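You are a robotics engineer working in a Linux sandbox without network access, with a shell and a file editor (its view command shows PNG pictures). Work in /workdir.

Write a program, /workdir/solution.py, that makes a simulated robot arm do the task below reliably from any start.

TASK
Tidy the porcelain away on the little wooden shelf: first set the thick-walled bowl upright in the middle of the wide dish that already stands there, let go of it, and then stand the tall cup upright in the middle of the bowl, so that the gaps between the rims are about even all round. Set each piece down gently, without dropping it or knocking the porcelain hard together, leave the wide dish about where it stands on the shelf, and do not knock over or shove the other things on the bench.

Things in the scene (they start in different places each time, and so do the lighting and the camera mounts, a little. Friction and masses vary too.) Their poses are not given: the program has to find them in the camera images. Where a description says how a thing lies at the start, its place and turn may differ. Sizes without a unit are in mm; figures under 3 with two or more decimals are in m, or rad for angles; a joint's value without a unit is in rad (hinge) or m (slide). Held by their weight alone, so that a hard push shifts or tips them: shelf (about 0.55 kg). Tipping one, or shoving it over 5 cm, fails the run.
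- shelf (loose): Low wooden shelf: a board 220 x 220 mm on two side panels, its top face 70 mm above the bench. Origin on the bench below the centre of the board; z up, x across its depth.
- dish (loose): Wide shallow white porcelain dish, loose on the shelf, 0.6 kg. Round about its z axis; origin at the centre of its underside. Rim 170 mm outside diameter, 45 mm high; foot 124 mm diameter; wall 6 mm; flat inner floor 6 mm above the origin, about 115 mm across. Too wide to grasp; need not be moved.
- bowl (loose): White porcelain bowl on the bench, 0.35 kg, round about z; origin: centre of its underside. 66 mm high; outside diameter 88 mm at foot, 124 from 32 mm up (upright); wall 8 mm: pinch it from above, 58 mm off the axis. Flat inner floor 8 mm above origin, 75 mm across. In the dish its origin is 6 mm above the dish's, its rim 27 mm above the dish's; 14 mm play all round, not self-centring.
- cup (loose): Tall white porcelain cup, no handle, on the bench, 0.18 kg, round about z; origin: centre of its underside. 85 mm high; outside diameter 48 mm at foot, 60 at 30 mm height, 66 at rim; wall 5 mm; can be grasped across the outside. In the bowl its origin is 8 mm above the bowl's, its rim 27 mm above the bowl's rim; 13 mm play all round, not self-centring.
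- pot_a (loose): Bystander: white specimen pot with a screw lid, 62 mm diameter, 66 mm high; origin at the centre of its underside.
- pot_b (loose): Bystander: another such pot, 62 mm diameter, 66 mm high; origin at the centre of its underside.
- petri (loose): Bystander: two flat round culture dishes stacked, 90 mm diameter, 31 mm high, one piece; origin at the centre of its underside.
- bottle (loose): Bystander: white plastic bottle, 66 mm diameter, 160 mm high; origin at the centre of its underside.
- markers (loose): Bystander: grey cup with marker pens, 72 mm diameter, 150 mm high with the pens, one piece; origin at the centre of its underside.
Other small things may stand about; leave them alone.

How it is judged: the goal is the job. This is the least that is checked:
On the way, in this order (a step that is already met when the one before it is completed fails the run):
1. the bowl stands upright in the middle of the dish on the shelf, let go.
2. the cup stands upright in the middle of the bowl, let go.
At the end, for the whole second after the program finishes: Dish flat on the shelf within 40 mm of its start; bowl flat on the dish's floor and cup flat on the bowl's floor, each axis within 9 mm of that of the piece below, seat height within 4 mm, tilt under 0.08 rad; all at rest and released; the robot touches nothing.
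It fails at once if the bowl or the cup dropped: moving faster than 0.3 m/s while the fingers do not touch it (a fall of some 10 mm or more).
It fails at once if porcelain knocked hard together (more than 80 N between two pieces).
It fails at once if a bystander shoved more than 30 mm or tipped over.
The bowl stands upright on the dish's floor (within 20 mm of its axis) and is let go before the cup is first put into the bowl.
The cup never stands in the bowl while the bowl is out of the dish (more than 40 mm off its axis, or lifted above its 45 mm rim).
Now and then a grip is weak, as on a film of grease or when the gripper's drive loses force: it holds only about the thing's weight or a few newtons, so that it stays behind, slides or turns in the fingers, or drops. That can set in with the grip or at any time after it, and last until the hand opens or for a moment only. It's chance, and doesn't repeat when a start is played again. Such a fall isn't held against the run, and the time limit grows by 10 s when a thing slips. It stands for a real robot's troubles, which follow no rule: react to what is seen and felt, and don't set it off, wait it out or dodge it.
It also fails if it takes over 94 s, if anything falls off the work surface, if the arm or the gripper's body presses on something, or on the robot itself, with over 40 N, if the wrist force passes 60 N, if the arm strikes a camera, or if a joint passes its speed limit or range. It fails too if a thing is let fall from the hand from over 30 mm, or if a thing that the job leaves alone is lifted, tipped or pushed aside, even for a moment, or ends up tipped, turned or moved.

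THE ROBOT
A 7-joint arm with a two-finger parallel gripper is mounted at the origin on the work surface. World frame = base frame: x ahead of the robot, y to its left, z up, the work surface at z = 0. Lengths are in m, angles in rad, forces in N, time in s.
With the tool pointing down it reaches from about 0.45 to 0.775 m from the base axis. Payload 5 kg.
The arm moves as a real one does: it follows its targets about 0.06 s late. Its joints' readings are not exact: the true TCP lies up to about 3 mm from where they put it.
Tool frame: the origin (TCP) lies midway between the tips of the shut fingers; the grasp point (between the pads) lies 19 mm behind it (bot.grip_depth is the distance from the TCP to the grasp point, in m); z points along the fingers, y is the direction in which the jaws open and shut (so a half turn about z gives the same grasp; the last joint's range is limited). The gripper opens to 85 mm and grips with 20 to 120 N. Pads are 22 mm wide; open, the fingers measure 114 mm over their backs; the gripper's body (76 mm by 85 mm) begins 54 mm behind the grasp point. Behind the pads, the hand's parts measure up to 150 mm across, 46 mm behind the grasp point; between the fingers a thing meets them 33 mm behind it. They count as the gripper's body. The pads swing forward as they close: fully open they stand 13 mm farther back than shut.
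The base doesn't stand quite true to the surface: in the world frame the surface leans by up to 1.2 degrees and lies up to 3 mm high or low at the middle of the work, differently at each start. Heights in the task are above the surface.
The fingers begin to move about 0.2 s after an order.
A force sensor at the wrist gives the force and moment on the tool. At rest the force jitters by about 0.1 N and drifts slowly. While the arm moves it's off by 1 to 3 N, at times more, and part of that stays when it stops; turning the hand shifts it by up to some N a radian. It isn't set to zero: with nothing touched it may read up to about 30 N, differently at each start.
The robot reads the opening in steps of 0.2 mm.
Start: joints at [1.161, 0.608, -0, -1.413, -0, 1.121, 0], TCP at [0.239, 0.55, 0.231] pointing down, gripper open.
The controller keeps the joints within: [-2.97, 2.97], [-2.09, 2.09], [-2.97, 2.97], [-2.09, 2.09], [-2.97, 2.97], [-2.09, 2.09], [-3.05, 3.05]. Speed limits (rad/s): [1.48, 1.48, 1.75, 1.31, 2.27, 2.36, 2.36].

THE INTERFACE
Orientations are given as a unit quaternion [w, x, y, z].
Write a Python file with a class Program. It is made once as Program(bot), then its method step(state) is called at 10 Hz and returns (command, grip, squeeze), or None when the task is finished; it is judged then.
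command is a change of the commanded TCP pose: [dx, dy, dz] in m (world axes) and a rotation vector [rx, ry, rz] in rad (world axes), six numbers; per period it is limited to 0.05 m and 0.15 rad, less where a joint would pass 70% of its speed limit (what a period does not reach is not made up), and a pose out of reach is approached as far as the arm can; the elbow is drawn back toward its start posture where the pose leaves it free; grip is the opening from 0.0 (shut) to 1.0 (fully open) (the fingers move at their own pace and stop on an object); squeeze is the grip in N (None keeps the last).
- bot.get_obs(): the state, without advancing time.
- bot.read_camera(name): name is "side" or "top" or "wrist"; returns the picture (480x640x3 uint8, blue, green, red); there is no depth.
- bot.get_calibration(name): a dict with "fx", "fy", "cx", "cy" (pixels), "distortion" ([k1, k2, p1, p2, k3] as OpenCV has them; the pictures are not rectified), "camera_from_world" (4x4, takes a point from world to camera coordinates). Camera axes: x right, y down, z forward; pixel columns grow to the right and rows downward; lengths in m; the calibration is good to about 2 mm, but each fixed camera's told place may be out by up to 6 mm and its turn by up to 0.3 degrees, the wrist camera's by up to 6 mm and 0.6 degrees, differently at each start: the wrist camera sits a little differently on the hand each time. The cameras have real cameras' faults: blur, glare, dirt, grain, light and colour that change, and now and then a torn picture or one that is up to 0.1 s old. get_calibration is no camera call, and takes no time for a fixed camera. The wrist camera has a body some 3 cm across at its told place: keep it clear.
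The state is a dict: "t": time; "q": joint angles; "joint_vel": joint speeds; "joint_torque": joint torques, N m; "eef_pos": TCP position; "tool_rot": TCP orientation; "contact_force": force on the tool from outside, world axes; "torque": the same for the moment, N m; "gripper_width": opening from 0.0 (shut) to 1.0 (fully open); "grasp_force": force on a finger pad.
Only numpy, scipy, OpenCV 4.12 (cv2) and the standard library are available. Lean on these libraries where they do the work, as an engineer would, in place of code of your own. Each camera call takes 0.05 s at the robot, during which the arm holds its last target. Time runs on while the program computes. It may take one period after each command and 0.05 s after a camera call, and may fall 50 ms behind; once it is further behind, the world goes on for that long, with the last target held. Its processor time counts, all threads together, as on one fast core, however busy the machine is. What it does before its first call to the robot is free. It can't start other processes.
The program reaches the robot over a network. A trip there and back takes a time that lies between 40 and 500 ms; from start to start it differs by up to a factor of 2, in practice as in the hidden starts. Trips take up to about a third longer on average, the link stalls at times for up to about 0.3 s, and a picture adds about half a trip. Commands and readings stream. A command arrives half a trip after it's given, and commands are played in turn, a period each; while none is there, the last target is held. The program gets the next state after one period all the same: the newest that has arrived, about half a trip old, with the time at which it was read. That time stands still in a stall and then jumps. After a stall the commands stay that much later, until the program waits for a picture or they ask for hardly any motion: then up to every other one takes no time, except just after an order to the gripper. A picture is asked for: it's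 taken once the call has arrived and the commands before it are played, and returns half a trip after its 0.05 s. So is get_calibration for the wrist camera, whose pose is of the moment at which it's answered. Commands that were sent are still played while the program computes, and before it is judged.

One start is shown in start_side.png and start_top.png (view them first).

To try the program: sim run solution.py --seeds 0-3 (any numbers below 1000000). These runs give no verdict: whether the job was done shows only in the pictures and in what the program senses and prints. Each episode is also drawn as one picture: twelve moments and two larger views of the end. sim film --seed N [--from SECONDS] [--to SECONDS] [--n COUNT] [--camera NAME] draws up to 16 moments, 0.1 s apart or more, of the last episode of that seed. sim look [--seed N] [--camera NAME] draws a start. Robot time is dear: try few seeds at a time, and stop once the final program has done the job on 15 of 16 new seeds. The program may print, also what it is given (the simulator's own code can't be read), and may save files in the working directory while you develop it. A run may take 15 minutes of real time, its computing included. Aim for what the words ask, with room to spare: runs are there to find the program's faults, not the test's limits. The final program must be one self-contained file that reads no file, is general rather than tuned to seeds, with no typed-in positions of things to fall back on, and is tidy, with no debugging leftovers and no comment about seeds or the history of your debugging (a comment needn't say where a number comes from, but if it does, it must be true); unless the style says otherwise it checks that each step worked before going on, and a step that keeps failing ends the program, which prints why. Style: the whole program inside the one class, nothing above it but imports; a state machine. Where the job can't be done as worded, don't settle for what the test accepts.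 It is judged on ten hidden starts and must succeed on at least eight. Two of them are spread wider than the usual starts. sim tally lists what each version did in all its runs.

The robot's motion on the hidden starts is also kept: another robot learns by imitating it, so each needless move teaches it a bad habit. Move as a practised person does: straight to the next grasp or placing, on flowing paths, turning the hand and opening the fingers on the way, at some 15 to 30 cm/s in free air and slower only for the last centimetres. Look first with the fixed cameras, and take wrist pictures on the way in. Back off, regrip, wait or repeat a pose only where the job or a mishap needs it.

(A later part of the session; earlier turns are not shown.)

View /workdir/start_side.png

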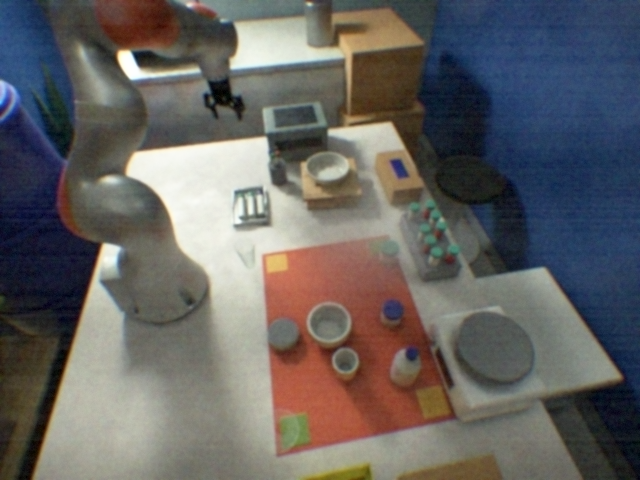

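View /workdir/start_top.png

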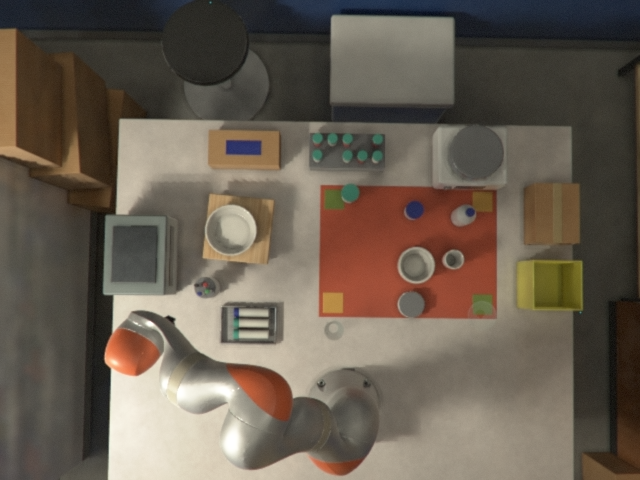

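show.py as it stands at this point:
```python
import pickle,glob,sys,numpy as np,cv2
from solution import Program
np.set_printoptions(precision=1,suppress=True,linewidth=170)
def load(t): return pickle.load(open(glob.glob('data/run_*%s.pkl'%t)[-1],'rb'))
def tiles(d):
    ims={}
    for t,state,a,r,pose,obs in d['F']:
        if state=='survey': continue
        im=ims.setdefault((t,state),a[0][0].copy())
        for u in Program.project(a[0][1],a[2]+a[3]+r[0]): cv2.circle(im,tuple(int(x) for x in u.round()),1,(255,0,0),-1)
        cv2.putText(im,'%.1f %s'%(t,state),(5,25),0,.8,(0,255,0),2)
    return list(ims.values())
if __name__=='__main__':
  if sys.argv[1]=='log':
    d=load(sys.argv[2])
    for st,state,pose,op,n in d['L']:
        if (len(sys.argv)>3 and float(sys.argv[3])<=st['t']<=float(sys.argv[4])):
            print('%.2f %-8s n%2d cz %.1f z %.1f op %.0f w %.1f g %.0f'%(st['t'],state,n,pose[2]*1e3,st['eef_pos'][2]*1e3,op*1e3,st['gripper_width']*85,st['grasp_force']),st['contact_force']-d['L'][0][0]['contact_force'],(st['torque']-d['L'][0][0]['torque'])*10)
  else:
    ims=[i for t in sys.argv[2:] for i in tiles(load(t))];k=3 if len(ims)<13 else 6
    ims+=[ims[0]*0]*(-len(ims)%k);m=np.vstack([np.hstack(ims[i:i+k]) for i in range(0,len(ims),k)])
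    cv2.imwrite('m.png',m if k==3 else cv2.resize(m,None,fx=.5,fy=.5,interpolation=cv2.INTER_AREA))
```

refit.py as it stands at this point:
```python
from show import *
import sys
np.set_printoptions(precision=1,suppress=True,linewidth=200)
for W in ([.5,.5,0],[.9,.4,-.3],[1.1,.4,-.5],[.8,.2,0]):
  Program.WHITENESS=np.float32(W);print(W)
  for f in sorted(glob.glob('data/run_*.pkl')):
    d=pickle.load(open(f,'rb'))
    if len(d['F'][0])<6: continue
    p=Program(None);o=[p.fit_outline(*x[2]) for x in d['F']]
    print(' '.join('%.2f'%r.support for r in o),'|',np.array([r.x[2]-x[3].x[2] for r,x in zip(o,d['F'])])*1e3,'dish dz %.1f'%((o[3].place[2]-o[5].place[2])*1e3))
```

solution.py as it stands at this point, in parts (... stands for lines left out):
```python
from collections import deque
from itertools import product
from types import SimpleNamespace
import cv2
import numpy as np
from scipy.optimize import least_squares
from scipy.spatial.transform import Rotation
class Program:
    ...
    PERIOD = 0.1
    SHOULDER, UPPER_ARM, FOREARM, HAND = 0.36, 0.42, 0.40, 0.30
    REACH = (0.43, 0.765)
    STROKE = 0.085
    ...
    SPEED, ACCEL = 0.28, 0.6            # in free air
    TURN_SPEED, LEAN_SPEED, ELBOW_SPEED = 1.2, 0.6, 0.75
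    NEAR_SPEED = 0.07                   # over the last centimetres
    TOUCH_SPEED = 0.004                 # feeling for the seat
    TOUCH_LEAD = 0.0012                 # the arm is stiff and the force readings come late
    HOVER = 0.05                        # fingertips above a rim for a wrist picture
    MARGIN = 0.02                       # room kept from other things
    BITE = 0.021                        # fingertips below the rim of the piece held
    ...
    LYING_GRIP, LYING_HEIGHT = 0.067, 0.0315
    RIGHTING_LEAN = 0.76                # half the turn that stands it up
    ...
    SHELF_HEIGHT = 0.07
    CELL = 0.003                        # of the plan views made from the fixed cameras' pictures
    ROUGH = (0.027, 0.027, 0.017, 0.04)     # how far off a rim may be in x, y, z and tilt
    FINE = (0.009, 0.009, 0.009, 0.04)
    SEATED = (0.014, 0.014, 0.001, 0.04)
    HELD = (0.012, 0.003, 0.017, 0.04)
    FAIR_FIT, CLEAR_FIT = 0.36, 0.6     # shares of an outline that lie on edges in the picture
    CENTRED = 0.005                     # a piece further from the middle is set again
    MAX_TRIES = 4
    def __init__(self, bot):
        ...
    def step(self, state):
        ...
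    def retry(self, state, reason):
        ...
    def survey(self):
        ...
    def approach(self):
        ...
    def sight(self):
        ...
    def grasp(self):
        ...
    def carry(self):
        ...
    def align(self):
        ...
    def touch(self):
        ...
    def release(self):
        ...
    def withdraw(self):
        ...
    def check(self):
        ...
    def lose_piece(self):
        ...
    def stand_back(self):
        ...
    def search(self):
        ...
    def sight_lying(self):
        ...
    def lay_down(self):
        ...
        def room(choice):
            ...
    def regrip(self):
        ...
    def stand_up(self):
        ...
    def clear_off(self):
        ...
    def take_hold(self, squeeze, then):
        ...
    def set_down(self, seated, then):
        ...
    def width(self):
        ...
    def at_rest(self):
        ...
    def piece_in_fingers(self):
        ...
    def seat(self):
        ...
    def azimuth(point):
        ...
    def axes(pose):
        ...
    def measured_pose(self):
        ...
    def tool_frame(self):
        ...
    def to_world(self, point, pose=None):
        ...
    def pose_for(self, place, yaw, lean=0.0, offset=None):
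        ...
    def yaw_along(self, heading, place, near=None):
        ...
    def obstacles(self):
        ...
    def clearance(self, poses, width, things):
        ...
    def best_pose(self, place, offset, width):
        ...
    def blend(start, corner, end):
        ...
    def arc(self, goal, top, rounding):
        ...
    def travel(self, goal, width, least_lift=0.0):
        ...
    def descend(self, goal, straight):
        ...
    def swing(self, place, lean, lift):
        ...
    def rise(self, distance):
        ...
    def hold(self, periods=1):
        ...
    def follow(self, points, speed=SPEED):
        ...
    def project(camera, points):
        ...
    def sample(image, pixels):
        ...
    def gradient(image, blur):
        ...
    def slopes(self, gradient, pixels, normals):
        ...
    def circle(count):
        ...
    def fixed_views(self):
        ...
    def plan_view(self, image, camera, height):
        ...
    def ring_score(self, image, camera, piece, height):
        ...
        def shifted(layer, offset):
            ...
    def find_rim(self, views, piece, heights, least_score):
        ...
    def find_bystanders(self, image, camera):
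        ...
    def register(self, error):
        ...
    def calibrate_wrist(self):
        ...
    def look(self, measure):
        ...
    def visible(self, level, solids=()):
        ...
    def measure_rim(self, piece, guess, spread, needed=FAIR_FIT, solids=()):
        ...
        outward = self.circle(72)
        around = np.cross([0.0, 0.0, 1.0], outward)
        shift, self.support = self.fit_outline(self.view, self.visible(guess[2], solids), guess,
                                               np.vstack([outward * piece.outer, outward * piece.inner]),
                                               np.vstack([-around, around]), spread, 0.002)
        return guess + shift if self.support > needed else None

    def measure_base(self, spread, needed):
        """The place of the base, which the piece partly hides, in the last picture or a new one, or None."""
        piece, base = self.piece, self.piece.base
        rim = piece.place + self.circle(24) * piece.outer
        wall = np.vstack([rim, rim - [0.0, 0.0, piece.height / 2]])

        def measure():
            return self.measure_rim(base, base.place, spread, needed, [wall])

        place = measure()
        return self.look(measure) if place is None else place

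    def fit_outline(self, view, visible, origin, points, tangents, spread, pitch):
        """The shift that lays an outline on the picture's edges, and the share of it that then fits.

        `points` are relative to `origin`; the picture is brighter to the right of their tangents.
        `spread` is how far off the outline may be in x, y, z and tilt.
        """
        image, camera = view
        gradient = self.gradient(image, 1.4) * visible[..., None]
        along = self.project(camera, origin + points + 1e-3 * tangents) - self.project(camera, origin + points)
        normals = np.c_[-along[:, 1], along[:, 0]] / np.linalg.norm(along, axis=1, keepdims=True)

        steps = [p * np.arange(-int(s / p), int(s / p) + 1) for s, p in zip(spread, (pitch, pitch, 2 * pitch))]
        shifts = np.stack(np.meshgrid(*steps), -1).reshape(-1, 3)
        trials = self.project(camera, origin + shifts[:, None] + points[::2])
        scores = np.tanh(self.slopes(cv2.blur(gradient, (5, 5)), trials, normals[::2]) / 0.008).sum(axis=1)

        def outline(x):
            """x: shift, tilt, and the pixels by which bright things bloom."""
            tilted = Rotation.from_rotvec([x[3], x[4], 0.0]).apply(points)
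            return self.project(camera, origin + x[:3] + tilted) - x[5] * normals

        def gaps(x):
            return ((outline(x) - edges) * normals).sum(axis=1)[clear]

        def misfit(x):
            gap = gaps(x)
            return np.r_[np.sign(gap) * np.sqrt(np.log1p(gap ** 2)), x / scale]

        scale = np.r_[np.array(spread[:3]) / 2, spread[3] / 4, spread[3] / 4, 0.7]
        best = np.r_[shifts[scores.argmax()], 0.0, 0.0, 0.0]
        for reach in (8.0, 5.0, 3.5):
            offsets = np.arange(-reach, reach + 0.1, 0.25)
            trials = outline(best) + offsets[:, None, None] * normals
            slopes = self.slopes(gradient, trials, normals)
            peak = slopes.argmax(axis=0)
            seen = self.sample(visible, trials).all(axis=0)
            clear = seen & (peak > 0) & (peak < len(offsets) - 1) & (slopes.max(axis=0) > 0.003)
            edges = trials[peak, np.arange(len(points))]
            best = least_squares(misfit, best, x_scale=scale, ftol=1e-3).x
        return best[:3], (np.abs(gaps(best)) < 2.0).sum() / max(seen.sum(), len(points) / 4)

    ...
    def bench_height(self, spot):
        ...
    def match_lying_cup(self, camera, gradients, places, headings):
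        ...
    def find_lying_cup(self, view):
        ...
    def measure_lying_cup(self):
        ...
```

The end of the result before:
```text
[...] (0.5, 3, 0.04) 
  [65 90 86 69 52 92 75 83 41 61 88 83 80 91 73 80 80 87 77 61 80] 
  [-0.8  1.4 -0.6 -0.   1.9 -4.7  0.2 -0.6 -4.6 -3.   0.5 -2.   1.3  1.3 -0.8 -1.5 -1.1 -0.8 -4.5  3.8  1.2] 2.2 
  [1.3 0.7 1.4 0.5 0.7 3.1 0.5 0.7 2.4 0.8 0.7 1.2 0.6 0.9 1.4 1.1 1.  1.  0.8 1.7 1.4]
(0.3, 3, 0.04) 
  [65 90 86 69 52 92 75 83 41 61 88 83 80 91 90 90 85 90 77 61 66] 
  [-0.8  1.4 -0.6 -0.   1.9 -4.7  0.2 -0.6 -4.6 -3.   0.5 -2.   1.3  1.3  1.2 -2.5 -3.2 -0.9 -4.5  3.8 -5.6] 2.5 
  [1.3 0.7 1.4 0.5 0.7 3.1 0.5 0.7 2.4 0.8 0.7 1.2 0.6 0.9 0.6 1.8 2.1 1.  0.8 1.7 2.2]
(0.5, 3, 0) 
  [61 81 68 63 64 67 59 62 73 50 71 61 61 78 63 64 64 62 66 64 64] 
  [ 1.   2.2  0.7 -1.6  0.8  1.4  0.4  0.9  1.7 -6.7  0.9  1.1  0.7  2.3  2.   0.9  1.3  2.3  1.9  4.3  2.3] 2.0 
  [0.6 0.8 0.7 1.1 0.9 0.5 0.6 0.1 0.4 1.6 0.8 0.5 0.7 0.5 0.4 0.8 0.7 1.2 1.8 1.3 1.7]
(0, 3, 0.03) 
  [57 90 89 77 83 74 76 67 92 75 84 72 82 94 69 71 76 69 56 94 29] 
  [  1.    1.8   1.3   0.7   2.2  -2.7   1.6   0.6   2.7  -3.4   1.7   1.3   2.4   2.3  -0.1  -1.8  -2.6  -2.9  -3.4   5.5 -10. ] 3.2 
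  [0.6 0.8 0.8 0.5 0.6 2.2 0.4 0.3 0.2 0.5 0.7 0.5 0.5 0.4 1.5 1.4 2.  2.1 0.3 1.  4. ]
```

```bash
cd /workdir; python3 - <<'E'
s=open('/workdir/solution.py').read()
def rep(a,b,c=1):
    global s
    assert a in s,a
    s=s.replace(a,b)
rep('''        steps = [p * np.arange(-int(s''','''        def strength(field, pixels, across):
            """Close under the hand a rim may be shaded and darker than what is around it."""
            slopes = self.slopes(field, pixels, across)
            return np.maximum(slopes, -0.5 * slopes) if self.holding else slopes

        steps = [p * np.arange(-int(s''')
rep('''        scores = np.tanh(self.slopes(cv2.blur(gradient, (5, 5)), trials, normals[::2]) / 0.008).sum(axis=1)
''','''        scores = np.tanh(strength(cv2.blur(gradient, (5, 5)), trials, normals[::2]) / 0.008).mean(axis=1)
        scores -= 0.04 * ((shifts / spread[:3]) ** 2).sum(axis=1)
''')
rep("slopes = self.slopes(gradient, trials, normals)\n            peak","slopes = strength(gradient, trials, normals)\n            peak")
open('/workdir/solution.py','w').write(s)
E
cat > reg.py <<'E'
from show import *
np.set_printoptions(precision=1,suppress=True,linewidth=250)
p=Program(None);R={}
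for f in sorted(glob.glob('data/run_*.pkl')):
    d=pickle.load(open(f,'rb'))
    for x in d['F']:
        if len(x)<6 or len(x[2])==8: continue
        a=list(x[2]);p.holding=x[1]=='align';rad=round(np.linalg.norm(a[3][0]),3)
        if p.holding and rad==.062 and a[5][0]>.02: a[5]=p.SEATED
        r=p.fit_outline(*a);dd=(r[0]-x[3][0])*1e3;R.setdefault((x[1],rad,a[5][0]),[]).append((r[1],*dd))
        if abs(dd).max()>2: print(f[-9:],x[1],rad,round(x[3][1],2),x[3][0]*1e3,'->',round(r[1],2),r[0]*1e3)
for k,v in R.items(): v=np.array(v);print(k,len(v),'min support %.2f'%v[:,0].min(),v[:,1:].mean(0),v[:,1:].std(0))
E
python3 reg.py; awk 'length>120' solution.py; wc -l solution.py
```

```text
23095.pkl survey 0.045 1.0 [2.3 1.3 2. ] -> 1.0 [-0.  0.  0.]
23095.pkl sight 0.062 0.85 [  3.3  -3.7 -11.2] -> 0.85 [  0.    0.  -11.2]
23095.pkl align 0.033 0.54 [ 1.  -0.5  2.2] -> 0.51 [-1.5  0.4 -5.9]
23096.pkl survey 0.045 1.0 [-1.5 -2.  -2.4] -> 1.0 [-0. -0. -0.]
23096.pkl sight 0.062 0.71 [-4.   0.5 -7.5] -> 0.69 [ 0.  -0.1 -7.5]
25846.pkl survey 0.045 1.0 [-4.9 -4.2  1.9] -> 1.0 [-0.  0.  0.]
25846.pkl sight 0.062 0.78 [ 0.9 -2.8 -3.4] -> 0.78 [ 0.   0.  -3.4]
25846.pkl align 0.033 0.51 [-1.3 -1.2 -4.3] -> 0.62 [ 0.3 -0.3  1. ]
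28073.pkl survey 0.045 1.0 [-6.2  1.4  0.5] -> 1.0 [-0.  0.  0.]
28073.pkl sight 0.062 0.84 [11.  -1.4 -7.1] -> 0.85 [ 0.   0.  -7.1]
29041.pkl survey 0.045 1.0 [ 0.4 -0.6 -4.7] -> 1.0 [-0.  -0.  -0.1]
29041.pkl sight 0.062 0.88 [-3.3 -6.2 -1.2] -> 0.88 [-0.   0.  -1.3]
29042.pkl survey 0.045 1.0 [-1.8  2.9 -3.8] -> 1.0 [ 0.  -0.  -0.1]
29042.pkl sight 0.062 0.81 [-6.2 -4.3 -5.7] -> 0.82 [ 0.  -0.  -5.8]
4_455.pkl survey 0.045 1.0 [-6.2  0.6 -0.3] -> 1.0 [ 0. -0. -0.]
4_455.pkl sight 0.062 0.71 [ -8.   -6.  -11.3] -> 0.71 [ -0.   -0.  -11.3]
4_455.pkl align 0.062 0.49 [ -1.9   9.7 -17.3] -> 0.79 [-1.5  2.7 -0.1]
4_455.pkl align 0.062 0.47 [  0.2   6.1 -17.1] -> 0.8 [ 0.3 -0.5 -0.2]
4_455.pkl align 0.062 0.47 [  0.1   6.3 -17.4] -> 0.79 [ 0.3 -0.3 -0.3]
4_455.pkl align 0.062 0.49 [-2.6  2.4 -2.9] -> 0.77 [-2.3  0.6 -0.2]
_2123.pkl survey 0.045 1.0 [-4.2  1.2 -1.9] -> 1.0 [-0.  0.  0.]
_2123.pkl sight 0.062 0.81 [ 1.7 -4.1 -4.7] -> 0.79 [-0.   0.  -4.7]
_2124.pkl survey 0.045 1.0 [-0.6 -5.5 -4.7] -> 1.0 [ 0.  -0.  -0.1]
_2124.pkl sight 0.062 0.83 [  1.8  -6.9 -11.9] -> 0.82 [ -0.   -0.  -11.9]
_5214.pkl survey 0.045 1.0 [2.3 1.3 2. ] -> 1.0 [-0.  0.  0.]
_5214.pkl sight 0.062 0.89 [  3.4  -3.6 -11.2] -> 0.89 [ -0.    0.  -11.2]
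_5214.pkl survey 0.045 1.0 [2.4 1.3 2. ] -> 1.0 [-0.  0.  0.]
_5214.pkl sight 0.062 0.86 [-2.4 -0.1 -3.6] -> 0.86 [-0.   0.  -3.6]
_5214.pkl align 0.033 0.22 [  5.3  -2.4 -14.4] -> 0.65 [ 1.2 -0.6 -0.6]
_5214.pkl align 0.033 0.23 [  5.5  -2.4 -14.8] -> 0.58 [ 2.7 -1.4 -4.1]
_5215.pkl survey 0.045 1.0 [-6.2  0.6 -0.3] -> 1.0 [ 0. -0. -0.]
_5215.pkl sight 0.062 0.72 [ -8.   -6.  -11.3] -> 0.71 [ -0.   -0.  -11.3]
_5215.pkl survey 0.045 1.0 [-6.1  0.6 -0.3] -> 1.0 [-0. -0.  0.]
_5215.pkl sight 0.062 0.55 [-9.3 -5.2 -4.9] -> 0.55 [-0.   0.  -4.9]
_5215.pkl align 0.033 0.34 [-4.9  2.2 -4.5] -> 0.64 [ 1.3 -1.   2.1]
_5215.pkl align 0.033 0.32 [-3.8  1.5 -3.1] -> 0.64 [ 1.4 -1.   2.5]
('survey', np.float64(0.045), 0.013) 13 min support 1.00 [2.3 0.1 0.8] [3.3 2.3 2.4]
('sight', np.float64(0.062), 0.027) 17 min support 0.55 [ 1.1  2.9 -0. ] [4.9 2.6 0. ]
('align', np.float64(0.062), 0.012) 13 min support 0.66 [ 0. -0.  0.] [0. 0. 0.]
('align', np.float64(0.085), 0.027) 13 min support 0.62 [0. 0. 0.] [0.  0.  0.1]
('check', np.float64(0.062), 0.027) 11 min support 0.69 [0. 0. 0.] [0. 0. 0.]
('check', np.float64(0.085), 0.009) 11 min support 0.76 [0. 0. 0.] [0. 0. 0.]
('sight', np.float64(0.033), 0.027) 23 min support 0.79 [ 0. -0.  0.] [0. 0. 0.]
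('align', np.float64(0.033), 0.012) 15 min support 0.51 [ 0.2 -0.   2.5] [2.6 1.2 5.1]
('align', np.float64(0.062), 0.014) 13 min support 0.77 [ 0.1 -1.7  4.5] [0.1 2.8 6.9]
('check', np.float64(0.033), 0.027) 13 min support 0.77 [-0.  0. -0.] [0. 0. 0.]
('check', np.float64(0.062), 0.009) 13 min support 0.75 [0. 0. 0.] [0. 0. 0.]
813 solution.py
```

```bash
cd /workdir; sed -n 1,450p solution.py
```

```text
from collections import deque
from itertools import product
from types import SimpleNamespace

import cv2
import numpy as np
from scipy.optimize import least_squares
from scipy.spatial.transform import Rotation


class Program:
    """Stands the bowl in the dish on the shelf, then the cup in the bowl.

    A state machine. Each state is a method that may queue a path and returns the next state,
    which runs once that path has been played. After "survey", for each of the two pieces:

        approach > sight > grasp > carry > align > touch > release > withdraw > check

    A piece that is lost is looked for again (stand_back > search), and a cup that has fallen
    over is stood up (sight_lying > lay_down > regrip > stand_up > clear_off).

    A hand pose is [x, y, z, yaw, lean]; lean is about the jaws' axis and is 0 with the tool
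    pointing down. A piece's place is the centre of its rim. Units are m, rad, N and s.
    """

    # The robot
    PERIOD = 0.1
    SHOULDER, UPPER_ARM, FOREARM, HAND = 0.36, 0.42, 0.40, 0.30
    REACH = (0.43, 0.765)
    STROKE = 0.085

    # Motion
    SPEED, ACCEL = 0.28, 0.6            # in free air
    TURN_SPEED, LEAN_SPEED, ELBOW_SPEED = 1.2, 0.6, 0.75
    NEAR_SPEED = 0.07                   # over the last centimetres
    TOUCH_SPEED = 0.004                 # feeling for the seat
    TOUCH_LEAD = 0.0012                 # the arm is stiff and the force readings come late
    HOVER = 0.05                        # fingertips above a rim for a wrist picture
    MARGIN = 0.02                       # room kept from other things
    BITE = 0.021                        # fingertips below the rim of the piece held

    # A cup on its side is held at a point on its axis, LYING_GRIP from its foot
    LYING_GRIP, LYING_HEIGHT = 0.067, 0.0315
    RIGHTING_LEAN = 0.76                # half the turn that stands it up

    # Seeing and judging
    SHELF_HEIGHT = 0.07
    CELL = 0.003                        # of the plan views made from the fixed cameras' pictures
    ROUGH = (0.027, 0.027, 0.017, 0.04)     # how far off a rim may be in x, y, z and tilt
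    FINE = (0.009, 0.009, 0.009, 0.04)
    SEATED = (0.014, 0.014, 0.001, 0.04)
    HELD = (0.012, 0.003, 0.017, 0.04)
    FAIR_FIT, CLEAR_FIT = 0.36, 0.6     # shares of an outline that lie on edges in the picture
    CENTRED = 0.005                     # a piece further from the middle is set again
    MAX_TRIES = 4

    def __init__(self, bot):
        self.bot = bot
        self.dish = SimpleNamespace(
            name="dish", outer=0.085, inner=0.079, height=0.045, floor=0.006)
        self.bowl = SimpleNamespace(
            name="bowl", outer=0.062, inner=0.054, height=0.066, floor=0.008, weight=3.4,
            base=self.dish, start=None, sure_score=0.62, squeeze=40.0, seat_doubt=0.0025,
            grip=np.array([0.0, -0.058, -self.BITE]), held_width=0.008, open_width=0.036)
        self.cup = SimpleNamespace(
            name="cup", outer=0.033, inner=0.028, height=0.085, floor=0.005, weight=1.8,
            base=self.bowl, start=None, sure_score=0.85, squeeze=20.0, seat_doubt=0.0045,
            grip=np.array([0.0, 0.0, -self.BITE - 0.006]), held_width=0.064, open_width=self.STROKE)
        self.piece = self.bowl
        self.bystanders = []            # upright cylinders: x, y, radius, top
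        self.grid = np.stack(np.meshgrid(np.arange(0.15, 0.95, self.CELL),
                                         np.arange(-0.7, 0.7, self.CELL), indexing="ij"), -1)
        self.first_top_picture = None
        self.top_error = np.zeros(2)    # to be added to places seen by the top camera
        self.wrist = None               # the wrist camera, with the tool frame as its world
        self.view = None                # its last picture, and the camera as it stood then
        self.support = 0.0              # how well the last rim fitted

        self.state = "survey"
        self.then = None                # the state that follows "grasp" or "release"
        self.tries = {}
        self.timer = 0
        self.obs = None
        self.path = deque()             # poses yet to be commanded, one a period
        self.pose = self.home = None    # the pose last commanded; the start pose
        self.last_move = np.zeros(5)
        self.opening, self.squeeze = self.STROKE, self.bowl.squeeze
        self.holding = False
        self.in_hand = None             # the place of the piece held, in the tool frame
        self.rest_force = self.lowest = self.mouth = None

    def step(self, state):
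        self.obs = state
        if self.pose is None:
            self.pose = self.home = self.measured_pose()
        if self.holding and not self.piece_in_fingers():
            self.state = self.lose_piece()
        while not self.path:
            if self.state is None:
                return None
            self.state = getattr(self, self.state)()
        pose = self.path.popleft()
        turn = Rotation.from_matrix(self.axes(pose) @ self.axes(self.pose).T).as_rotvec()
        self.last_move, self.pose = pose - self.pose, pose
        return np.r_[self.last_move[:3], turn], self.opening / self.STROKE, self.squeeze

    def retry(self, state, reason):
        """Go to `state` after a mishap, or end the program if that mishap keeps happening."""
        self.tries[reason] = self.tries.get(reason, 0) + 1
        if self.tries[reason] >= self.MAX_TRIES:
            print(f"Giving up: {reason}.")
            return None
        print(f"{self.obs['t']:.1f} s: {reason}; trying again.")
        return state

    # ------------------------------------------------------------------ states of the job

    def survey(self):
        """Find everything with the fixed cameras and calibrate the wrist camera."""
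        views = self.fixed_views()
        self.first_top_picture = views[0][0]
        self.bystanders = self.find_bystanders(*views[0])
        for piece, stand in ((self.dish, self.SHELF_HEIGHT), (self.bowl, 0.0), (self.cup, 0.0)):
            piece.place = self.find_rim(views, piece, [stand + piece.height], 0.5)
            if piece.place is None:
                return self.retry("survey", f"the {piece.name} is not to be seen")
        if not self.calibrate_wrist():
            return self.retry("survey", "the wrist camera does not show the fingertips")
        return "approach"

    def approach(self):
        """Go to just above the piece, turning and opening the hand on the way."""
        piece = self.piece
        goal = self.best_pose(piece.place, piece.grip, piece.open_width)
        goal[2] = piece.place[2] + self.HOVER
        self.opening = piece.open_width
        self.travel(goal, piece.open_width)
        return "sight"

    def sight(self):
        """Measure the piece with the wrist camera and go down on it."""
        piece = self.piece
        # The floor of the empty bowl looks much like the cup's rim, so ask for a better fit there.
        in_bowl = piece is self.cup and np.hypot(*(piece.place - self.bowl.place)[:2]) < self.bowl.inner
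        needed = self.CLEAR_FIT if in_bowl else self.FAIR_FIT
        place = self.look(lambda: self.measure_rim(piece, piece.place, self.ROUGH, needed))
        if place is None:
            return self.retry("stand_back", f"the wrist camera does not find the {piece.name}")
        if self.bowl.start is None:
            self.register(place[:2] - piece.place[:2])
        if piece.start is None:
            piece.start = place - [0.0, 0.0, piece.height]
        piece.place = place
        if np.linalg.norm(place - self.seat()) < self.CENTRED:
            return "check"
        self.in_hand = piece.grip
        self.descend(self.pose_for(place, self.pose[3]), self.BITE + 0.008)
        return self.take_hold(piece.squeeze, "carry")

    def grasp(self):
        """Shut the fingers and wait for a firm grip."""
        piece = self.piece
        self.opening = 0.0
        self.timer += 1
        if abs(self.width() - piece.held_width) < 0.006 and self.obs["grasp_force"] > 0.6 * self.squeeze:
            self.holding = True
            return self.then
        if self.timer > 15:
            self.opening = piece.open_width
            self.hold(4)
            self.rise(self.BITE + self.HOVER)
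            return self.retry("sight" if self.then == "carry" else "stand_back",
                              f"the fingers did not get a firm hold of the {piece.name}")
        self.hold()
        return "grasp"

    def carry(self):
        """Take the piece to just above its base."""
        piece = self.piece
        above = piece.base.place + [0.0, 0.0, piece.height + self.MARGIN + 0.008]
        self.travel(self.best_pose(above, self.in_hand, piece.held_width), piece.held_width)
        return "align"

    def align(self):
        """Measure the piece held and its base in one picture, and lower it to its seat."""
        piece, base = self.piece, self.piece.base
        held = self.look(lambda: self.measure_rim(piece, self.to_world(self.in_hand), self.HELD))
        if not self.piece_in_fingers():
            return self.lose_piece()
        piece.place = self.to_world(self.in_hand) if held is None else held
        self.in_hand = self.axes(self.pose).T @ (piece.place - self.pose[:3])
        self.in_hand[2] = max(self.in_hand[2], piece.grip[2])       # it can only have slid down
        if base is self.dish:
            below = self.measure_base(self.ROUGH, self.FAIR_FIT)
        else:
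            below = self.measure_base(self.SEATED, self.CLEAR_FIT)
        if below is not None:
            base.place = below
        if held is None or below is None:
            print(f"{self.obs['t']:.1f} s: no clear view of {piece.name} and {base.name}; going by feel.")
            doubt = self.BITE
        else:
            doubt = piece.seat_doubt * (1 if self.support > self.CLEAR_FIT else 2)
        seated = self.pose_for(self.seat(), self.pose[3])
        self.descend(seated + [0.0, 0.0, doubt, 0.0, 0.0], base.height - base.floor - doubt)
        return self.set_down(seated, "withdraw")

    def touch(self):
        """Creep down until the piece is borne from below, never far ahead of the last reading."""
        piece, height = self.piece, self.obs["eef_pos"][2]
        creeping = height - self.pose[2] < 2 * self.TOUCH_LEAD
        if self.rest_force is None:
            self.hold()
            if self.at_rest() and abs(height - self.pose[2]) < self.TOUCH_LEAD:
                self.rest_force = self.obs["contact_force"][2]
            return "touch"
        load = self.obs["contact_force"][2] - self.rest_force
        self.timer = self.timer + 1 if load > (1.3 * piece.weight if creeping else 12.0) else 0
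        pose = self.pose.copy()
        if self.timer:
            pose[2] = height
        else:
            pose[2] = np.clip(height - self.TOUCH_LEAD, pose[2] - self.TOUCH_SPEED * self.PERIOD, pose[2])
        self.path.append(pose)
        if self.timer >= 2:
            self.holding = False
            self.opening = min(piece.held_width + 0.021, self.STROKE)
            self.timer = 0
            return "release"
        if pose[2] < self.lowest:
            self.lowest -= 0.004
            return self.retry("touch", f"the {piece.name} has not met its seat")
        return "touch"

    def release(self):
        """Wait for the fingers to come free."""
        self.timer += 1
        if self.width() > self.piece.held_width + 0.005 and self.obs["grasp_force"] < 1.0:
            return self.then
        if self.timer > 25:
            print(f"Giving up: the fingers do not let go of the {self.piece.name}.")
            return None
        self.hold()
        return "release"

    def withdraw(self):
        self.piece.place = self.seat()
        self.rise(self.BITE + self.HOVER)
        return "check"

    def check(self):
        """See that the piece stands flat in the middle of its base."""
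        piece, base = self.piece, self.piece.base
        place = self.look(lambda: self.measure_rim(piece, piece.place, self.ROUGH))
        if place is None:
            return self.retry("stand_back", f"the {piece.name} is not to be seen in the {base.name}")
        piece.place = place
        below = self.measure_base(self.FINE, self.FAIR_FIT)
        if below is not None:
            base.place = below
        error = piece.place - self.seat()
        off = np.hypot(*error[:2])
        if off > self.CENTRED or abs(error[2]) > 0.007:
            return self.retry("approach", f"the {piece.name} is not seated in the middle of the {base.name}")
        print(f"The {piece.name} stands {off * 1000:.1f} mm from the middle of the {base.name}.")
        if piece is self.cup:
            return None
        self.piece = self.cup
        return "approach"

    # ------------------------------------------------------------------ states after a mishap

    def lose_piece(self):
        """The piece has left the fingers: brake, and look where it most likely is."""
        piece = self.piece
        self.holding = False
        self.opening = piece.open_width
        self.path.clear()
        if self.last_move[2] > -0.001:
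            self.path.extend(self.pose + share * self.last_move for share in (0.6, 0.9, 1.0))
        lost_at = self.to_world(self.in_hand, self.measured_pose())
        state = "approach"
        if np.hypot(*(lost_at - piece.base.place)[:2]) < 0.02:
            piece.place = self.seat()
        elif np.hypot(*(lost_at - piece.place)[:2]) > 0.02 or self.then not in ("carry", "withdraw"):
            state = "stand_back"
        return self.retry(state, f"the {piece.name} slipped from the fingers")

    def stand_back(self):
        """Take the arm out of the fixed cameras' view."""
        self.opening = self.STROKE
        self.travel(self.home, self.STROKE)
        return "search"

    def search(self):
        """Find a lost piece: upright on the bench, on the shelf or in its base, or the cup lying."""
        piece, views = self.piece, self.fixed_views()
        heights = [piece.height, self.SHELF_HEIGHT + piece.height, self.seat()[2]]
        place = self.find_rim(views, piece, heights, piece.sure_score)
        if place is not None:
            piece.place = place + np.r_[self.top_error, 0.0]
            return "approach"
        found = self.find_lying_cup(views[0]) if piece is self.cup and piece.start is not None else None
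        if found is None:
            return self.retry("search", f"the {piece.name} is not to be found where the hand can take it")
        print(f"{self.obs['t']:.1f} s: the cup lies on its side; standing it up.")
        piece.place, self.mouth = found
        self.in_hand = np.array([0.0, 0.0, -0.015])
        goal = self.pose_for(piece.place, self.yaw_along(self.mouth, piece.place))
        self.travel(goal + [0.0, 0.0, 0.12, 0.0, 0.0], self.STROKE)
        return "sight_lying"

    def sight_lying(self):
        """Measure the lying cup with the wrist camera and go down across it."""
        cup = self.cup
        found = self.look(self.measure_lying_cup)
        if found is None:
            return self.retry("stand_back", "the wrist camera does not find the lying cup")
        cup.place, self.mouth = found
        point = cup.place + (self.LYING_GRIP - cup.height / 2) * np.array([np.cos(self.mouth), np.sin(self.mouth), 0.0])
        goal = self.pose_for(point, self.yaw_along(self.mouth, point, self.pose[3]))
        things = [thing for thing in self.obstacles() if np.hypot(*(thing[:2] - cup.place[:2])) > 0.0]
        if self.clearance(goal[None], self.STROKE, np.array(things)).min() < -0.03:
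            print("Giving up: there is no room for the fingers beside the fallen cup.")
            return None
        self.descend(goal, 0.07)
        return self.take_hold(40.0, "lay_down")

    def lay_down(self):
        """Lay the cup where a piece stood at the start, so that the hand can lean along it both ways."""
        things = self.obstacles()

        def room(choice):
            piece, yaw = choice
            line = piece.start[:2] + np.linspace(-0.18, 0.18, 9)[:, None] * [np.cos(yaw), np.sin(yaw)]
            gaps = np.linalg.norm(line[:, None] - things[:, :2], axis=-1) - things[:, 2]
            return min(gaps.min(), 0.07) + piece.outer

        side = np.copysign(1.0, self.pose[3] - self.azimuth(self.pose))
        former, yaw = max(((piece, self.azimuth(piece.start) + side * turn) for piece in (self.bowl, self.cup)
                           for turn in (1.57, 1.3, 1.85)), key=room)
        self.mouth += yaw - self.pose[3]
        self.cup.place = former.start + [0.0, 0.0, self.LYING_HEIGHT]
        laid = self.pose_for(self.cup.place, yaw)
        self.travel(laid + [0.0, 0.0, 0.008, 0.0, 0.0], self.cup.held_width, least_lift=0.06)
        return self.set_down(laid, "regrip")

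    def regrip(self):
        """Lean the open hand toward the cup's mouth and grip again."""
        self.in_hand = np.array([0.0, 0.0, -0.012])
        self.swing(self.cup.place, self.RIGHTING_LEAN * np.sign(np.cos(self.mouth - self.pose[3])), 0.006)
        return self.take_hold(40.0, "stand_up")

    def stand_up(self):
        """Lift the cup and lean the hand the other way, which brings the cup upright."""
        foot = self.cup.place - [0.0, 0.0, self.LYING_HEIGHT]
        self.cup.place = foot + [0.0, 0.0, self.cup.height]
        stood = self.pose_for(foot + [0.0, 0.0, self.LYING_GRIP], self.pose[3], -self.pose[4])
        self.swing(foot + [0.0, 0.0, self.LYING_GRIP + 0.011], stood[4], 0.04)
        return self.set_down(stood, "clear_off")

    def clear_off(self):
        self.swing(self.cup.place + [0.0, 0.0, self.HOVER + 0.01], 0.0, 0.03)
        self.hold()
        return "sight"

    # ------------------------------------------------------------------ hand and piece

    def take_hold(self, squeeze, then):
        """Have the path followed by a grasp."""
        self.squeeze, self.then, self.timer = squeeze, then, 0
        return "grasp"

    def set_down(self, seated, then):
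        """Have the path followed by feeling for the seat, which is expected at the pose `seated`."""
        self.rest_force = self.obs["contact_force"][2] if then == "withdraw" else None
        self.lowest = seated[2] - 0.01
        self.then, self.timer = then, 0
        return "touch"

    def width(self):
        return self.obs["gripper_width"] * self.STROKE

    def at_rest(self):
        return np.abs(self.obs["joint_vel"]).max() < 0.03

    def piece_in_fingers(self):
        return self.width() > self.piece.held_width - 0.006

    def seat(self):
        """The place of the piece when it stands in the middle of its base."""
        base = self.piece.base
        return base.place + [0.0, 0.0, base.floor - base.height + self.piece.height]

    @staticmethod
    def azimuth(point):
        return np.arctan2(point[1], point[0])

    @staticmethod
    def axes(pose):
        """The tool's axes, as columns."""
        return Rotation.from_euler("ZYX", [pose[3], pose[4], np.pi]).as_matrix()

    def measured_pose(self):
        position = self.obs["eef_pos"]
        yaw, lean, _ = Rotation.from_quat(self.obs["tool_rot"], scalar_first=True).as_euler("ZYX")
        return np.r_[position, np.unwrap([self.azimuth(position), yaw])[1], lean]

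    def tool_frame(self):
        frame = np.eye(4)
        frame[:3, :3], frame[:3, 3] = self.axes(self.pose), self.pose[:3]
        return frame

    def to_world(self, point, pose=None):
        pose = self.pose if pose is None else pose
        return pose[:3] + point @ self.axes(pose).T

    def pose_for(self, place, yaw, lean=0.0, offset=None):
        """The pose that brings the piece held, or else `offset` in the tool frame, to `place`."""
        pose = np.r_[place, yaw, lean]
        pose[:3] -= self.axes(pose) @ (self.in_hand if offset is None else offset)
        return pose

    def yaw_along(self, heading, place, near=None):
        """The yaw closest to `near`, or to pointing outward, that sets the jaws across `heading`."""
        near = self.azimuth(place) if near is None else near
        return near + (heading - near + np.pi / 2) % np.pi - np.pi / 2

    # ------------------------------------------------------------------ planning

    def obstacles(self):
        """Everything the hand has to miss, as upright cylinders: x, y, radius, top."""
        pieces = [[*piece.place[:2], piece.outer, piece.place[2]] for piece in (self.dish, self.bowl, self.cup)
                  if not (self.holding and piece is self.piece)]
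        shelf = [*self.dish.place[:2], 0.17, self.SHELF_HEIGHT]
        return np.array(pieces + [shelf] + self.bystanders)

    def clearance(self, poses, width, things):
        """The room between each thing and the upright hand, with what it holds, at each pose."""
        finger = width / 2 + 0.007
        parts = [[0.0, 0.0, 0.05, 0.07], [0.071, -0.025, 0.025, 0.12]]     # x, y, radius, underside
        for side in (-1, 1):
            parts += [[0.0, side * finger, 0.013, 0.0], [0.0, side * (finger + 0.008), 0.02, 0.04]]
        if self.holding:
            x, y, z = self.in_hand
            if self.then == "lay_down":
                parts.append([x, y, self.LYING_GRIP + 0.005, -z - self.cup.outer])
            else:
                parts.append([x, y, self.piece.outer, -z - self.piece.height])
        x, y, radius, underside = np.array(parts).T[:, :, None]
```

```bash
cd /workdir; cat > ft.py <<'E'
from show import *
np.set_printoptions(precision=1,suppress=True,linewidth=250)
for f in sorted(glob.glob('data/run_*.pkl'))[3:]:
    d=pickle.load(open(f,'rb'));L=d['L']
    for i in range(1,len(L)):
        if L[i][1]=='release' and L[i-1][1]=='touch':
            j=i
            while L[j-1][1]=='touch': j-=1
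            al=[x for x in d['F'] if x[1]=='align' and abs(x[0]-L[j][0]['t'])<1.5]
            if not al: continue
            r=al[-1][5]['contact_force'][2]
            c=[l for l in L[j:i-1] if l[4]==0 and l[0]['eef_pos'][2]-l[2][2]<.0024]
            v=np.array([l[0]['contact_force'][2]-r for l in c]);e=np.array([l[0]['contact_force'][2]-r for l in L[i-1:i+5]])
            print(f[-9:-4],'bowl' if L[i][0]['gripper_width']<.3 else 'cup ',len(v),'first',v[:3],'max %.1f med %.1f'%(v[:-3].max(),np.median(v[:-3])) if len(v)>3 else '',v[-4:],'|',e)
E
python3 ft.py
```

```text
10997 bowl 13 first [-0.5  0.1  0.3] max 0.6 med 0.3 [0.3 0.5 1.  1.8] | [2.7 3.6 4.5 2.8 3.7 4.1]
10997 cup  10 first [-0.8  0.3  0.3] max 0.3 med -0.1 [-0.4 -0.1  0.1 -0.2] | [ 8.2  9.9 18.6 19.9 22.5  9.7]
11000 bowl 24 first [-0.2 -0.5  0. ] max 0.3 med -0.0 [-0.2  0.6  1.   2.1] | [3.3 4.7 6.2 3.9 2.6 4.3]
11000 cup  9 first [-0.6 -0.1 -0. ] max 0.0 med -0.1 [-0.1 -0.2  0.1 -0.1] | [ 8.4 14.3 20.5  4.6  2.8  4.2]
11001 bowl 24 first [-0.2  0.2  0.4] max 0.6 med 0.2 [ 0.1  0.2 -0.1  0.2] | [ 7.  16.4 24.1 24.1 24.1  8.5]
11001 cup  9 first [-0.1 -0.2  0.2] max 0.2 med -0.1 [-0.   0.1 -0.2  1.6] | [13.7 20.5 24.6 19.6  5.6  8.3]
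11003 bowl 18 first [-0.5 -0.   0.4] max 0.5 med 0.3 [0.5 0.4 0.2 1.8] | [ 3.2  5.9 13.3  3.1  5.1  3.9]
11003 cup  7 first [-1.7 -1.7 -0.3] max -0.1 med -1.0 [-0.1  0.2 -0.   0.1] | [ 4.8 10.7 15.9  1.9  3.5  4.6]
12363 bowl 15 first [-1.2 -0.6 -0. ] max 0.2 med -0.2 [0.2 0.9 1.7 2.3] | [3.3 4.4 3.9 2.6 3.6 2.7]
12363 cup  4 first [-0.7 -0.6  0. ] max -0.7 med -0.7 [-0.7 -0.6  0.   0.1] | [ 3.7 10.6 11.   0.8  4.3  1.5]
12366 bowl 16 first [-0.9 -0.4 -0.1] max 0.2 med -0.1 [0.2 0.1 0.1 0.1] | [3.2 4.1 5.5 5.5 2.8 3. ]
12366 cup  17 first [-0.9  0.   0.5] max 0.5 med 0.0 [-0.3 -0.1 -0.1  0. ] | [ 3.   9.  14.6  4.   3.9  2.4]
16404 bowl 17 first [-0.5  0.   0.3] max 0.4 med 0.2 [0.4 0.6 1.7 2.4] | [ 3.9  7.9 13.2  3.6  4.8  4. ]
16404 cup  4 first [-0.7  0.5  0.5] max -0.7 med -0.7 [-0.7  0.5  0.5  0.6] | [ 4.4  4.4 18.  17.5  1.8  2.9]
17463 bowl 19 first [-0.7 -0.2  0.5] max 1.6 med 0.4 [1.6 2.1 2.1 2.1] | [4.8 5.5 7.1 6.9 3.9 3.8]
17464 bowl 10 first [-1.1 -0.9 -0.3] max -0.1 med -0.4 [-0.4  0.1  0.8  2.1] | [3.3 4.  3.2 2.6 3.4 2.9]
20835 bowl 16 first [-0.4 -0.3  0.5] max 0.9 med 0.4 [0.1 0.6 1.  2.4] | [ 8.5 17.  15.7  5.2  7.2  4.2]
20835 cup  10 first [-1.2 -0.4  0. ] max 0.4 med -0.0 [-0.  0. -0.  2.] | [10.8 18.8 14.4  4.5  7.5  2.2]
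20836 bowl 15 first [-0.7  0.2  0.3] max 0.4 med 0.2 [-0.1  0.5  1.6  2. ] | [ 2.7 12.1 16.3  3.1  6.6  4.1]
20836 cup  8 first [-0.  -0.1  0.2] max 0.2 med -0.0 [-0.1  0.1  0.2  0.1] | [ 2.7  5.9 10.9  1.6  2.7  1.2]
23095 bowl 16 first [-0.9 -0.5 -0.1] max 0.8 med -0.1 [0.8 1.4 2.2 3.2] | [4.5 6.3 4.  3.  4.3 2.9]
23095 cup  7 first [-0.8  0.4  0.3] max 0.4 med 0.3 [0.3 0.4 0.3 0.4] | [ 7.8 16.8 12.3  2.   4.9  1.7]
23096 bowl 19 first [-0.4 -0.   0.5] max 1.9 med 0.4 [1.9 1.9 1.9 3.8] | [4.6 5.5 5.8 3.6 2.9 3.9]
23096 cup  11 first [-0.7  0.7  0.8] max 0.8 med 0.7 [0.7 0.8 0.9 0.7] | [ 8.3 17.2 22.9  5.2  6.6  3.4]
25846 bowl 24 first [-1.  -0.5  0.3] max 0.5 med 0.1 [-0.4  0.6  1.4  3.3] | [4.8 6.1 4.9 3.1 4.5 3.2]
25846 cup  28 first [-1.1 -1.1  0.1] max 0.4 med 0.1 [0.1 0.1 0.1 0.3] | [ 5.9 10.4 13.5 12.7  1.7  2.6]
28073 bowl 21 first [-0.7  0.1  0.3] max 0.3 med -0.1 [ 0.1 -0.1  0.4  0. ] | [ 5.2 12.9 17.4  0.9  2.9  2.7]
29041 bowl 11 first [-0.6 -0.6  0.1] max 0.4 med 0.2 [0.3 0.2 0.2 1.5] | [11.  18.5 16.8  3.9  7.6  4.7]
29041 cup  7 first [-0.8  0.5  0.6] max 0.6 med 0.3 [0.2 0.3 0.5 0.3] | [ 3.8 12.4 16.4  1.9  1.9  1.9]
29042 bowl 17 first [-1.4 -1.3 -0.5] max 1.4 med -0.6 [1.4 2.2 3.  4. ] | [13.  18.7 18.4  3.5  4.1  2.7]
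29042 cup  6 first [-0.8 -0.3  0.4] max 0.4 med -0.3 [0.4 0.6 0.7 1.8] | [10.5 17.7 11.7  2.5  5.3  5.3]
4_455 bowl 27 first [-0.3 -0.3 -0.4] max 0.8 med -0.3 [0.8 1.7 2.8 3.7] | [ 4.8  8.2 11.6  4.   3.9  5.6]
4_455 cup  13 first [-0.8 -0.1  0.3] max 0.3 med 0.0 [ 0.   0.  -0.1 -0.1] | [ 4.   8.  16.2 19.4  0.2  2.3]
4_455 cup  17 first [-0.7  0.1  0.4] max 0.4 med 0.0 [-0.1 -0.3 -0.4 -0.1] | [6.6 4.2 3.  1.1 3.  3. ]
4_455 cup  18 first [-0.2  0.3  0.4] max 0.7 med 0.3 [0.7 0.8 0.5 0.7] | [ 4.3 13.1 20.4  4.6  2.2  3.8]
4_455 cup  18 first [ 0.4 -0.   0.2] max 0.4 med 0.1 [0.1 0.1 0.2 0.1] | [ 4.3 12.6 20.   8.8  0.5  3.3]
_2123 bowl 16 first [-0.4 -0.6 -0.2] max -0.0 med -0.3 [-0.2 -0.5  1.9  4.2] | [ 9.1 13.7 17.2 17.   2.   4.1]
_2124 bowl 12 first [-0.7 -0.3 -0.2] max -0.1 med -0.2 [-0.1  1.7  3.3  4. ] | [ 6.9 10.2 11.8  5.5  4.9  5.4]
_2124 cup  11 first [-0.4 -0.2  0. ] max 0.3 med -0.1 [ 0.3 -0.2 -0.2 -0.3] | [ 4.4 12.2 18.   3.1  4.   1.5]
_5214 bowl 16 first [-0.9 -0.3  0.2] max 0.7 med 0.5 [0.4 0.5 2.2 4. ] | [5.3 6.6 6.3 3.9 5.5 4. ]
_5214 cup  50 first [-0.7  0.7  0.6] max 1.0 med 0.2 [0.3 0.4 0.5 1. ] | [3.4 4.4 3.3 1.2 0.7 2.5]
_5215 bowl 25 first [0.7 0.3 0.3] max 1.7 med 0.3 [1.7 2.2 2.9 3.7] | [10.1 16.2 20.3 10.7  4.1  4.5]
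_5215 cup  71 first [-0.2 -0.2 -0.1] max 1.0 med 0.2 [0.4 0.4 0.3 0.5] | [ 7.1 12.  18.4 16.   2.2  3.2]
```

```bash
cd /workdir; python3 - <<'E'
s=open('/workdir/solution.py').read()
def rep(a,b,c=1):
    global s
    assert a in s,a
    s=s.replace(a,b)
rep("(1.3 * piece.weight if creeping else 12.0)","(piece.weight + 1.0 if creeping else 12.0)")
rep("self.measure_base(self.","self.measure_base(piece, self.")
rep("def measure_base(self, spread, needed):","def measure_base(self, piece, spread, needed):")
rep('''"""The place of the base, which the piece partly hides, in the last picture or a new one, or None."""
        piece, base = self.piece, self.piece.base
''','''"""The place of the base that `piece` partly hides, in the last picture or a new one, or None."""
        base = piece.base
''')
rep('''        if piece is self.cup:
            return None
        self.piece = self.cup
        return "approach"
''','''        if piece is self.cup:
            return "finish"
        self.piece = self.cup
        return "approach"

    def finish(self):
        """Say whether the bowl has stayed in the middle of the dish."""
        dish = self.measure_base(self.bowl, self.FINE, self.FAIR_FIT)
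        off = np.hypot(*(self.bowl.place - (self.dish.place if dish is None else dish))[:2])
        verdict = "Done" if off <= self.CENTRED else "Not as it should be"
        print(f"{verdict}: the bowl ends {off * 1000:.1f} mm from the middle of the dish.")
        return None
''')
rep('''    def withdraw(self):
''','''    def withdraw(self):
        """Draw the hand straight up."""
''')
rep('''    def clear_off(self):
''','''    def clear_off(self):
        """Bring the open hand upright above the cup."""
''')
rep('''        self.bot = bot
''','''        self.bot = bot
        # outer, inner: radii of the rim. start: where its foot stood at first. grip: its place in
        # the tool frame when grasped. seat_doubt: how far above its seat feeling for it begins.
        # sure_score: the ring score at which it counts as found again after a fall.
''')
rep('''        point = cup.place + (self.LYING_GRIP - cup.height / 2) * np.array([np.cos(self.mouth), np.sin(self.mouth), 0.0])
''','''        to_mouth = np.array([np.cos(self.mouth), np.sin(self.mouth), 0.0])
        point = cup.place + (self.LYING_GRIP - cup.height / 2) * to_mouth
''')
rep('''        self.rest_force = self.lowest = self.mouth = None
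''','''        self.rest_force = None          # the upward force read while the piece hangs free
        self.lowest = None              # the height by which the seat should have been met
        self.mouth = None               # the heading of a lying cup's mouth
''')
rep("> withdraw > check\n","> withdraw > check\n")
rep('''    A piece that is lost''','''    and then "finish". A piece that is lost''')
rep('''is looked for again (stand_back > search), and a cup that has fallen
    over is stood up''','''is looked for again (stand_back > search), and a cup
    that has fallen over is stood up''')
open('/workdir/solution.py','w').write(s)
E
sim run solution.py --seeds 100-107
```

```text
seed 100: ran (30.54 s, 0.57 s of it while the program computed)
  peaks (forces smoothed over 0.04 s; joint_speed as a share of its limit): {'wrist_N': 16.55, 'joint_speed': 0.29}
  printed:
    The bowl stands 0.7 mm from the middle of the dish.
    The cup stands 0.8 mm from the middle of the bowl.
    Done: the bowl ends 1.1 mm from the middle of the dish.
seed 101: ran (31.87 s, 0.53 s of it while the program computed)
  peaks (forces smoothed over 0.04 s; joint_speed as a share of its limit): {'wrist_N': 18.65, 'joint_speed': 0.3}
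  printed:
    The bowl stands 1.5 mm from the middle of the dish.
    The cup stands 0.8 mm from the middle of the bowl.
    Done: the bowl ends 1.8 mm from the middle of the dish.
seed 102: ran (41.48 s, 0.67 s of it while the program computed)
  peaks (forces smoothed over 0.04 s; joint_speed as a share of its limit): {'wrist_N': 26.98, 'joint_speed': 0.3}
  printed:
    16.0 s: the bowl has not met its seat; trying again.
    The bowl stands 1.9 mm from the middle of the dish.
    23.9 s: the cup slipped from the fingers; trying again.
    27.8 s: the cup slipped from the fingers; trying again.
    The cup stands 0.9 mm from the middle of the bowl.
    Done: the bowl ends 1.8 mm from the middle of the dish.
seed 103: ran (28.49 s, 0.55 s of it while the program computed)
  peaks (forces smoothed over 0.04 s; joint_speed as a share of its limit): {'wrist_N': 16.33, 'joint_speed': 0.27}
  printed:
    The bowl stands 0.2 mm from the middle of the dish.
    The cup stands 0.2 mm from the middle of the bowl.
    Done: the bowl ends 0.3 mm from the middle of the dish.
seed 104: ran (30.14 s, 0.53 s of it while the program computed)
  peaks (forces smoothed over 0.04 s; joint_speed as a share of its limit): {'wrist_N': 13.92, 'joint_speed': 0.34}
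  printed:
    The bowl stands 1.4 mm from the middle of the dish.
    The cup stands 1.1 mm from the middle of the bowl.
    Done: the bowl ends 1.8 mm from the middle of the dish.
seed 105: ran (31.22 s, 0.53 s of it while the program computed)
  peaks (forces smoothed over 0.04 s; joint_speed as a share of its limit): {'wrist_N': 18.02, 'joint_speed': 0.31}
  printed:
    The bowl stands 0.7 mm from the middle of the dish.
    The cup stands 1.2 mm from the middle of the bowl.
    Done: the bowl ends 1.0 mm from the middle of the dish.
seed 106: ran (28.03 s, 0.45 s of it while the program computed)
  peaks (forces smoothed over 0.04 s; joint_speed as a share of its limit): {'wrist_N': 13.25, 'joint_speed': 0.31}
  printed:
    The bowl stands 0.3 mm from the middle of the dish.
    The cup stands 1.2 mm from the middle of the bowl.
    Done: the bowl ends 0.2 mm from the middle of the dish.
seed 107: ran (33.6 s, 0.59 s of it while the program computed)
  peaks (forces smoothed over 0.04 s; joint_speed as a share of its limit): {'wrist_N': 18.52, 'joint_speed': 0.3}
  printed:
    The bowl stands 1.3 mm from the middle of the dish.
    21.1 s: the cup slipped from the fingers; trying again.
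    The cup stands 0.4 mm from the middle of the bowl.
    Done: the bowl ends 1.0 mm from the middle of the dish.
seed 100 drawn, picture: /workdir/pics/film_52_100.png
seed 101 drawn, picture: /workdir/pics/film_52_101.png
seed 102 drawn, picture: /workdir/pics/film_52_102.png
seed 103 drawn, picture: /workdir/pics/film_52_103.png
seed 104 drawn, picture: /workdir/pics/film_52_104.png
seed 105 drawn, picture: /workdir/pics/film_52_105.png
seed 106 drawn, picture: /workdir/pics/film_52_106.png
seed 107 drawn, picture: /workdir/pics/film_52_107.png
8 run
```

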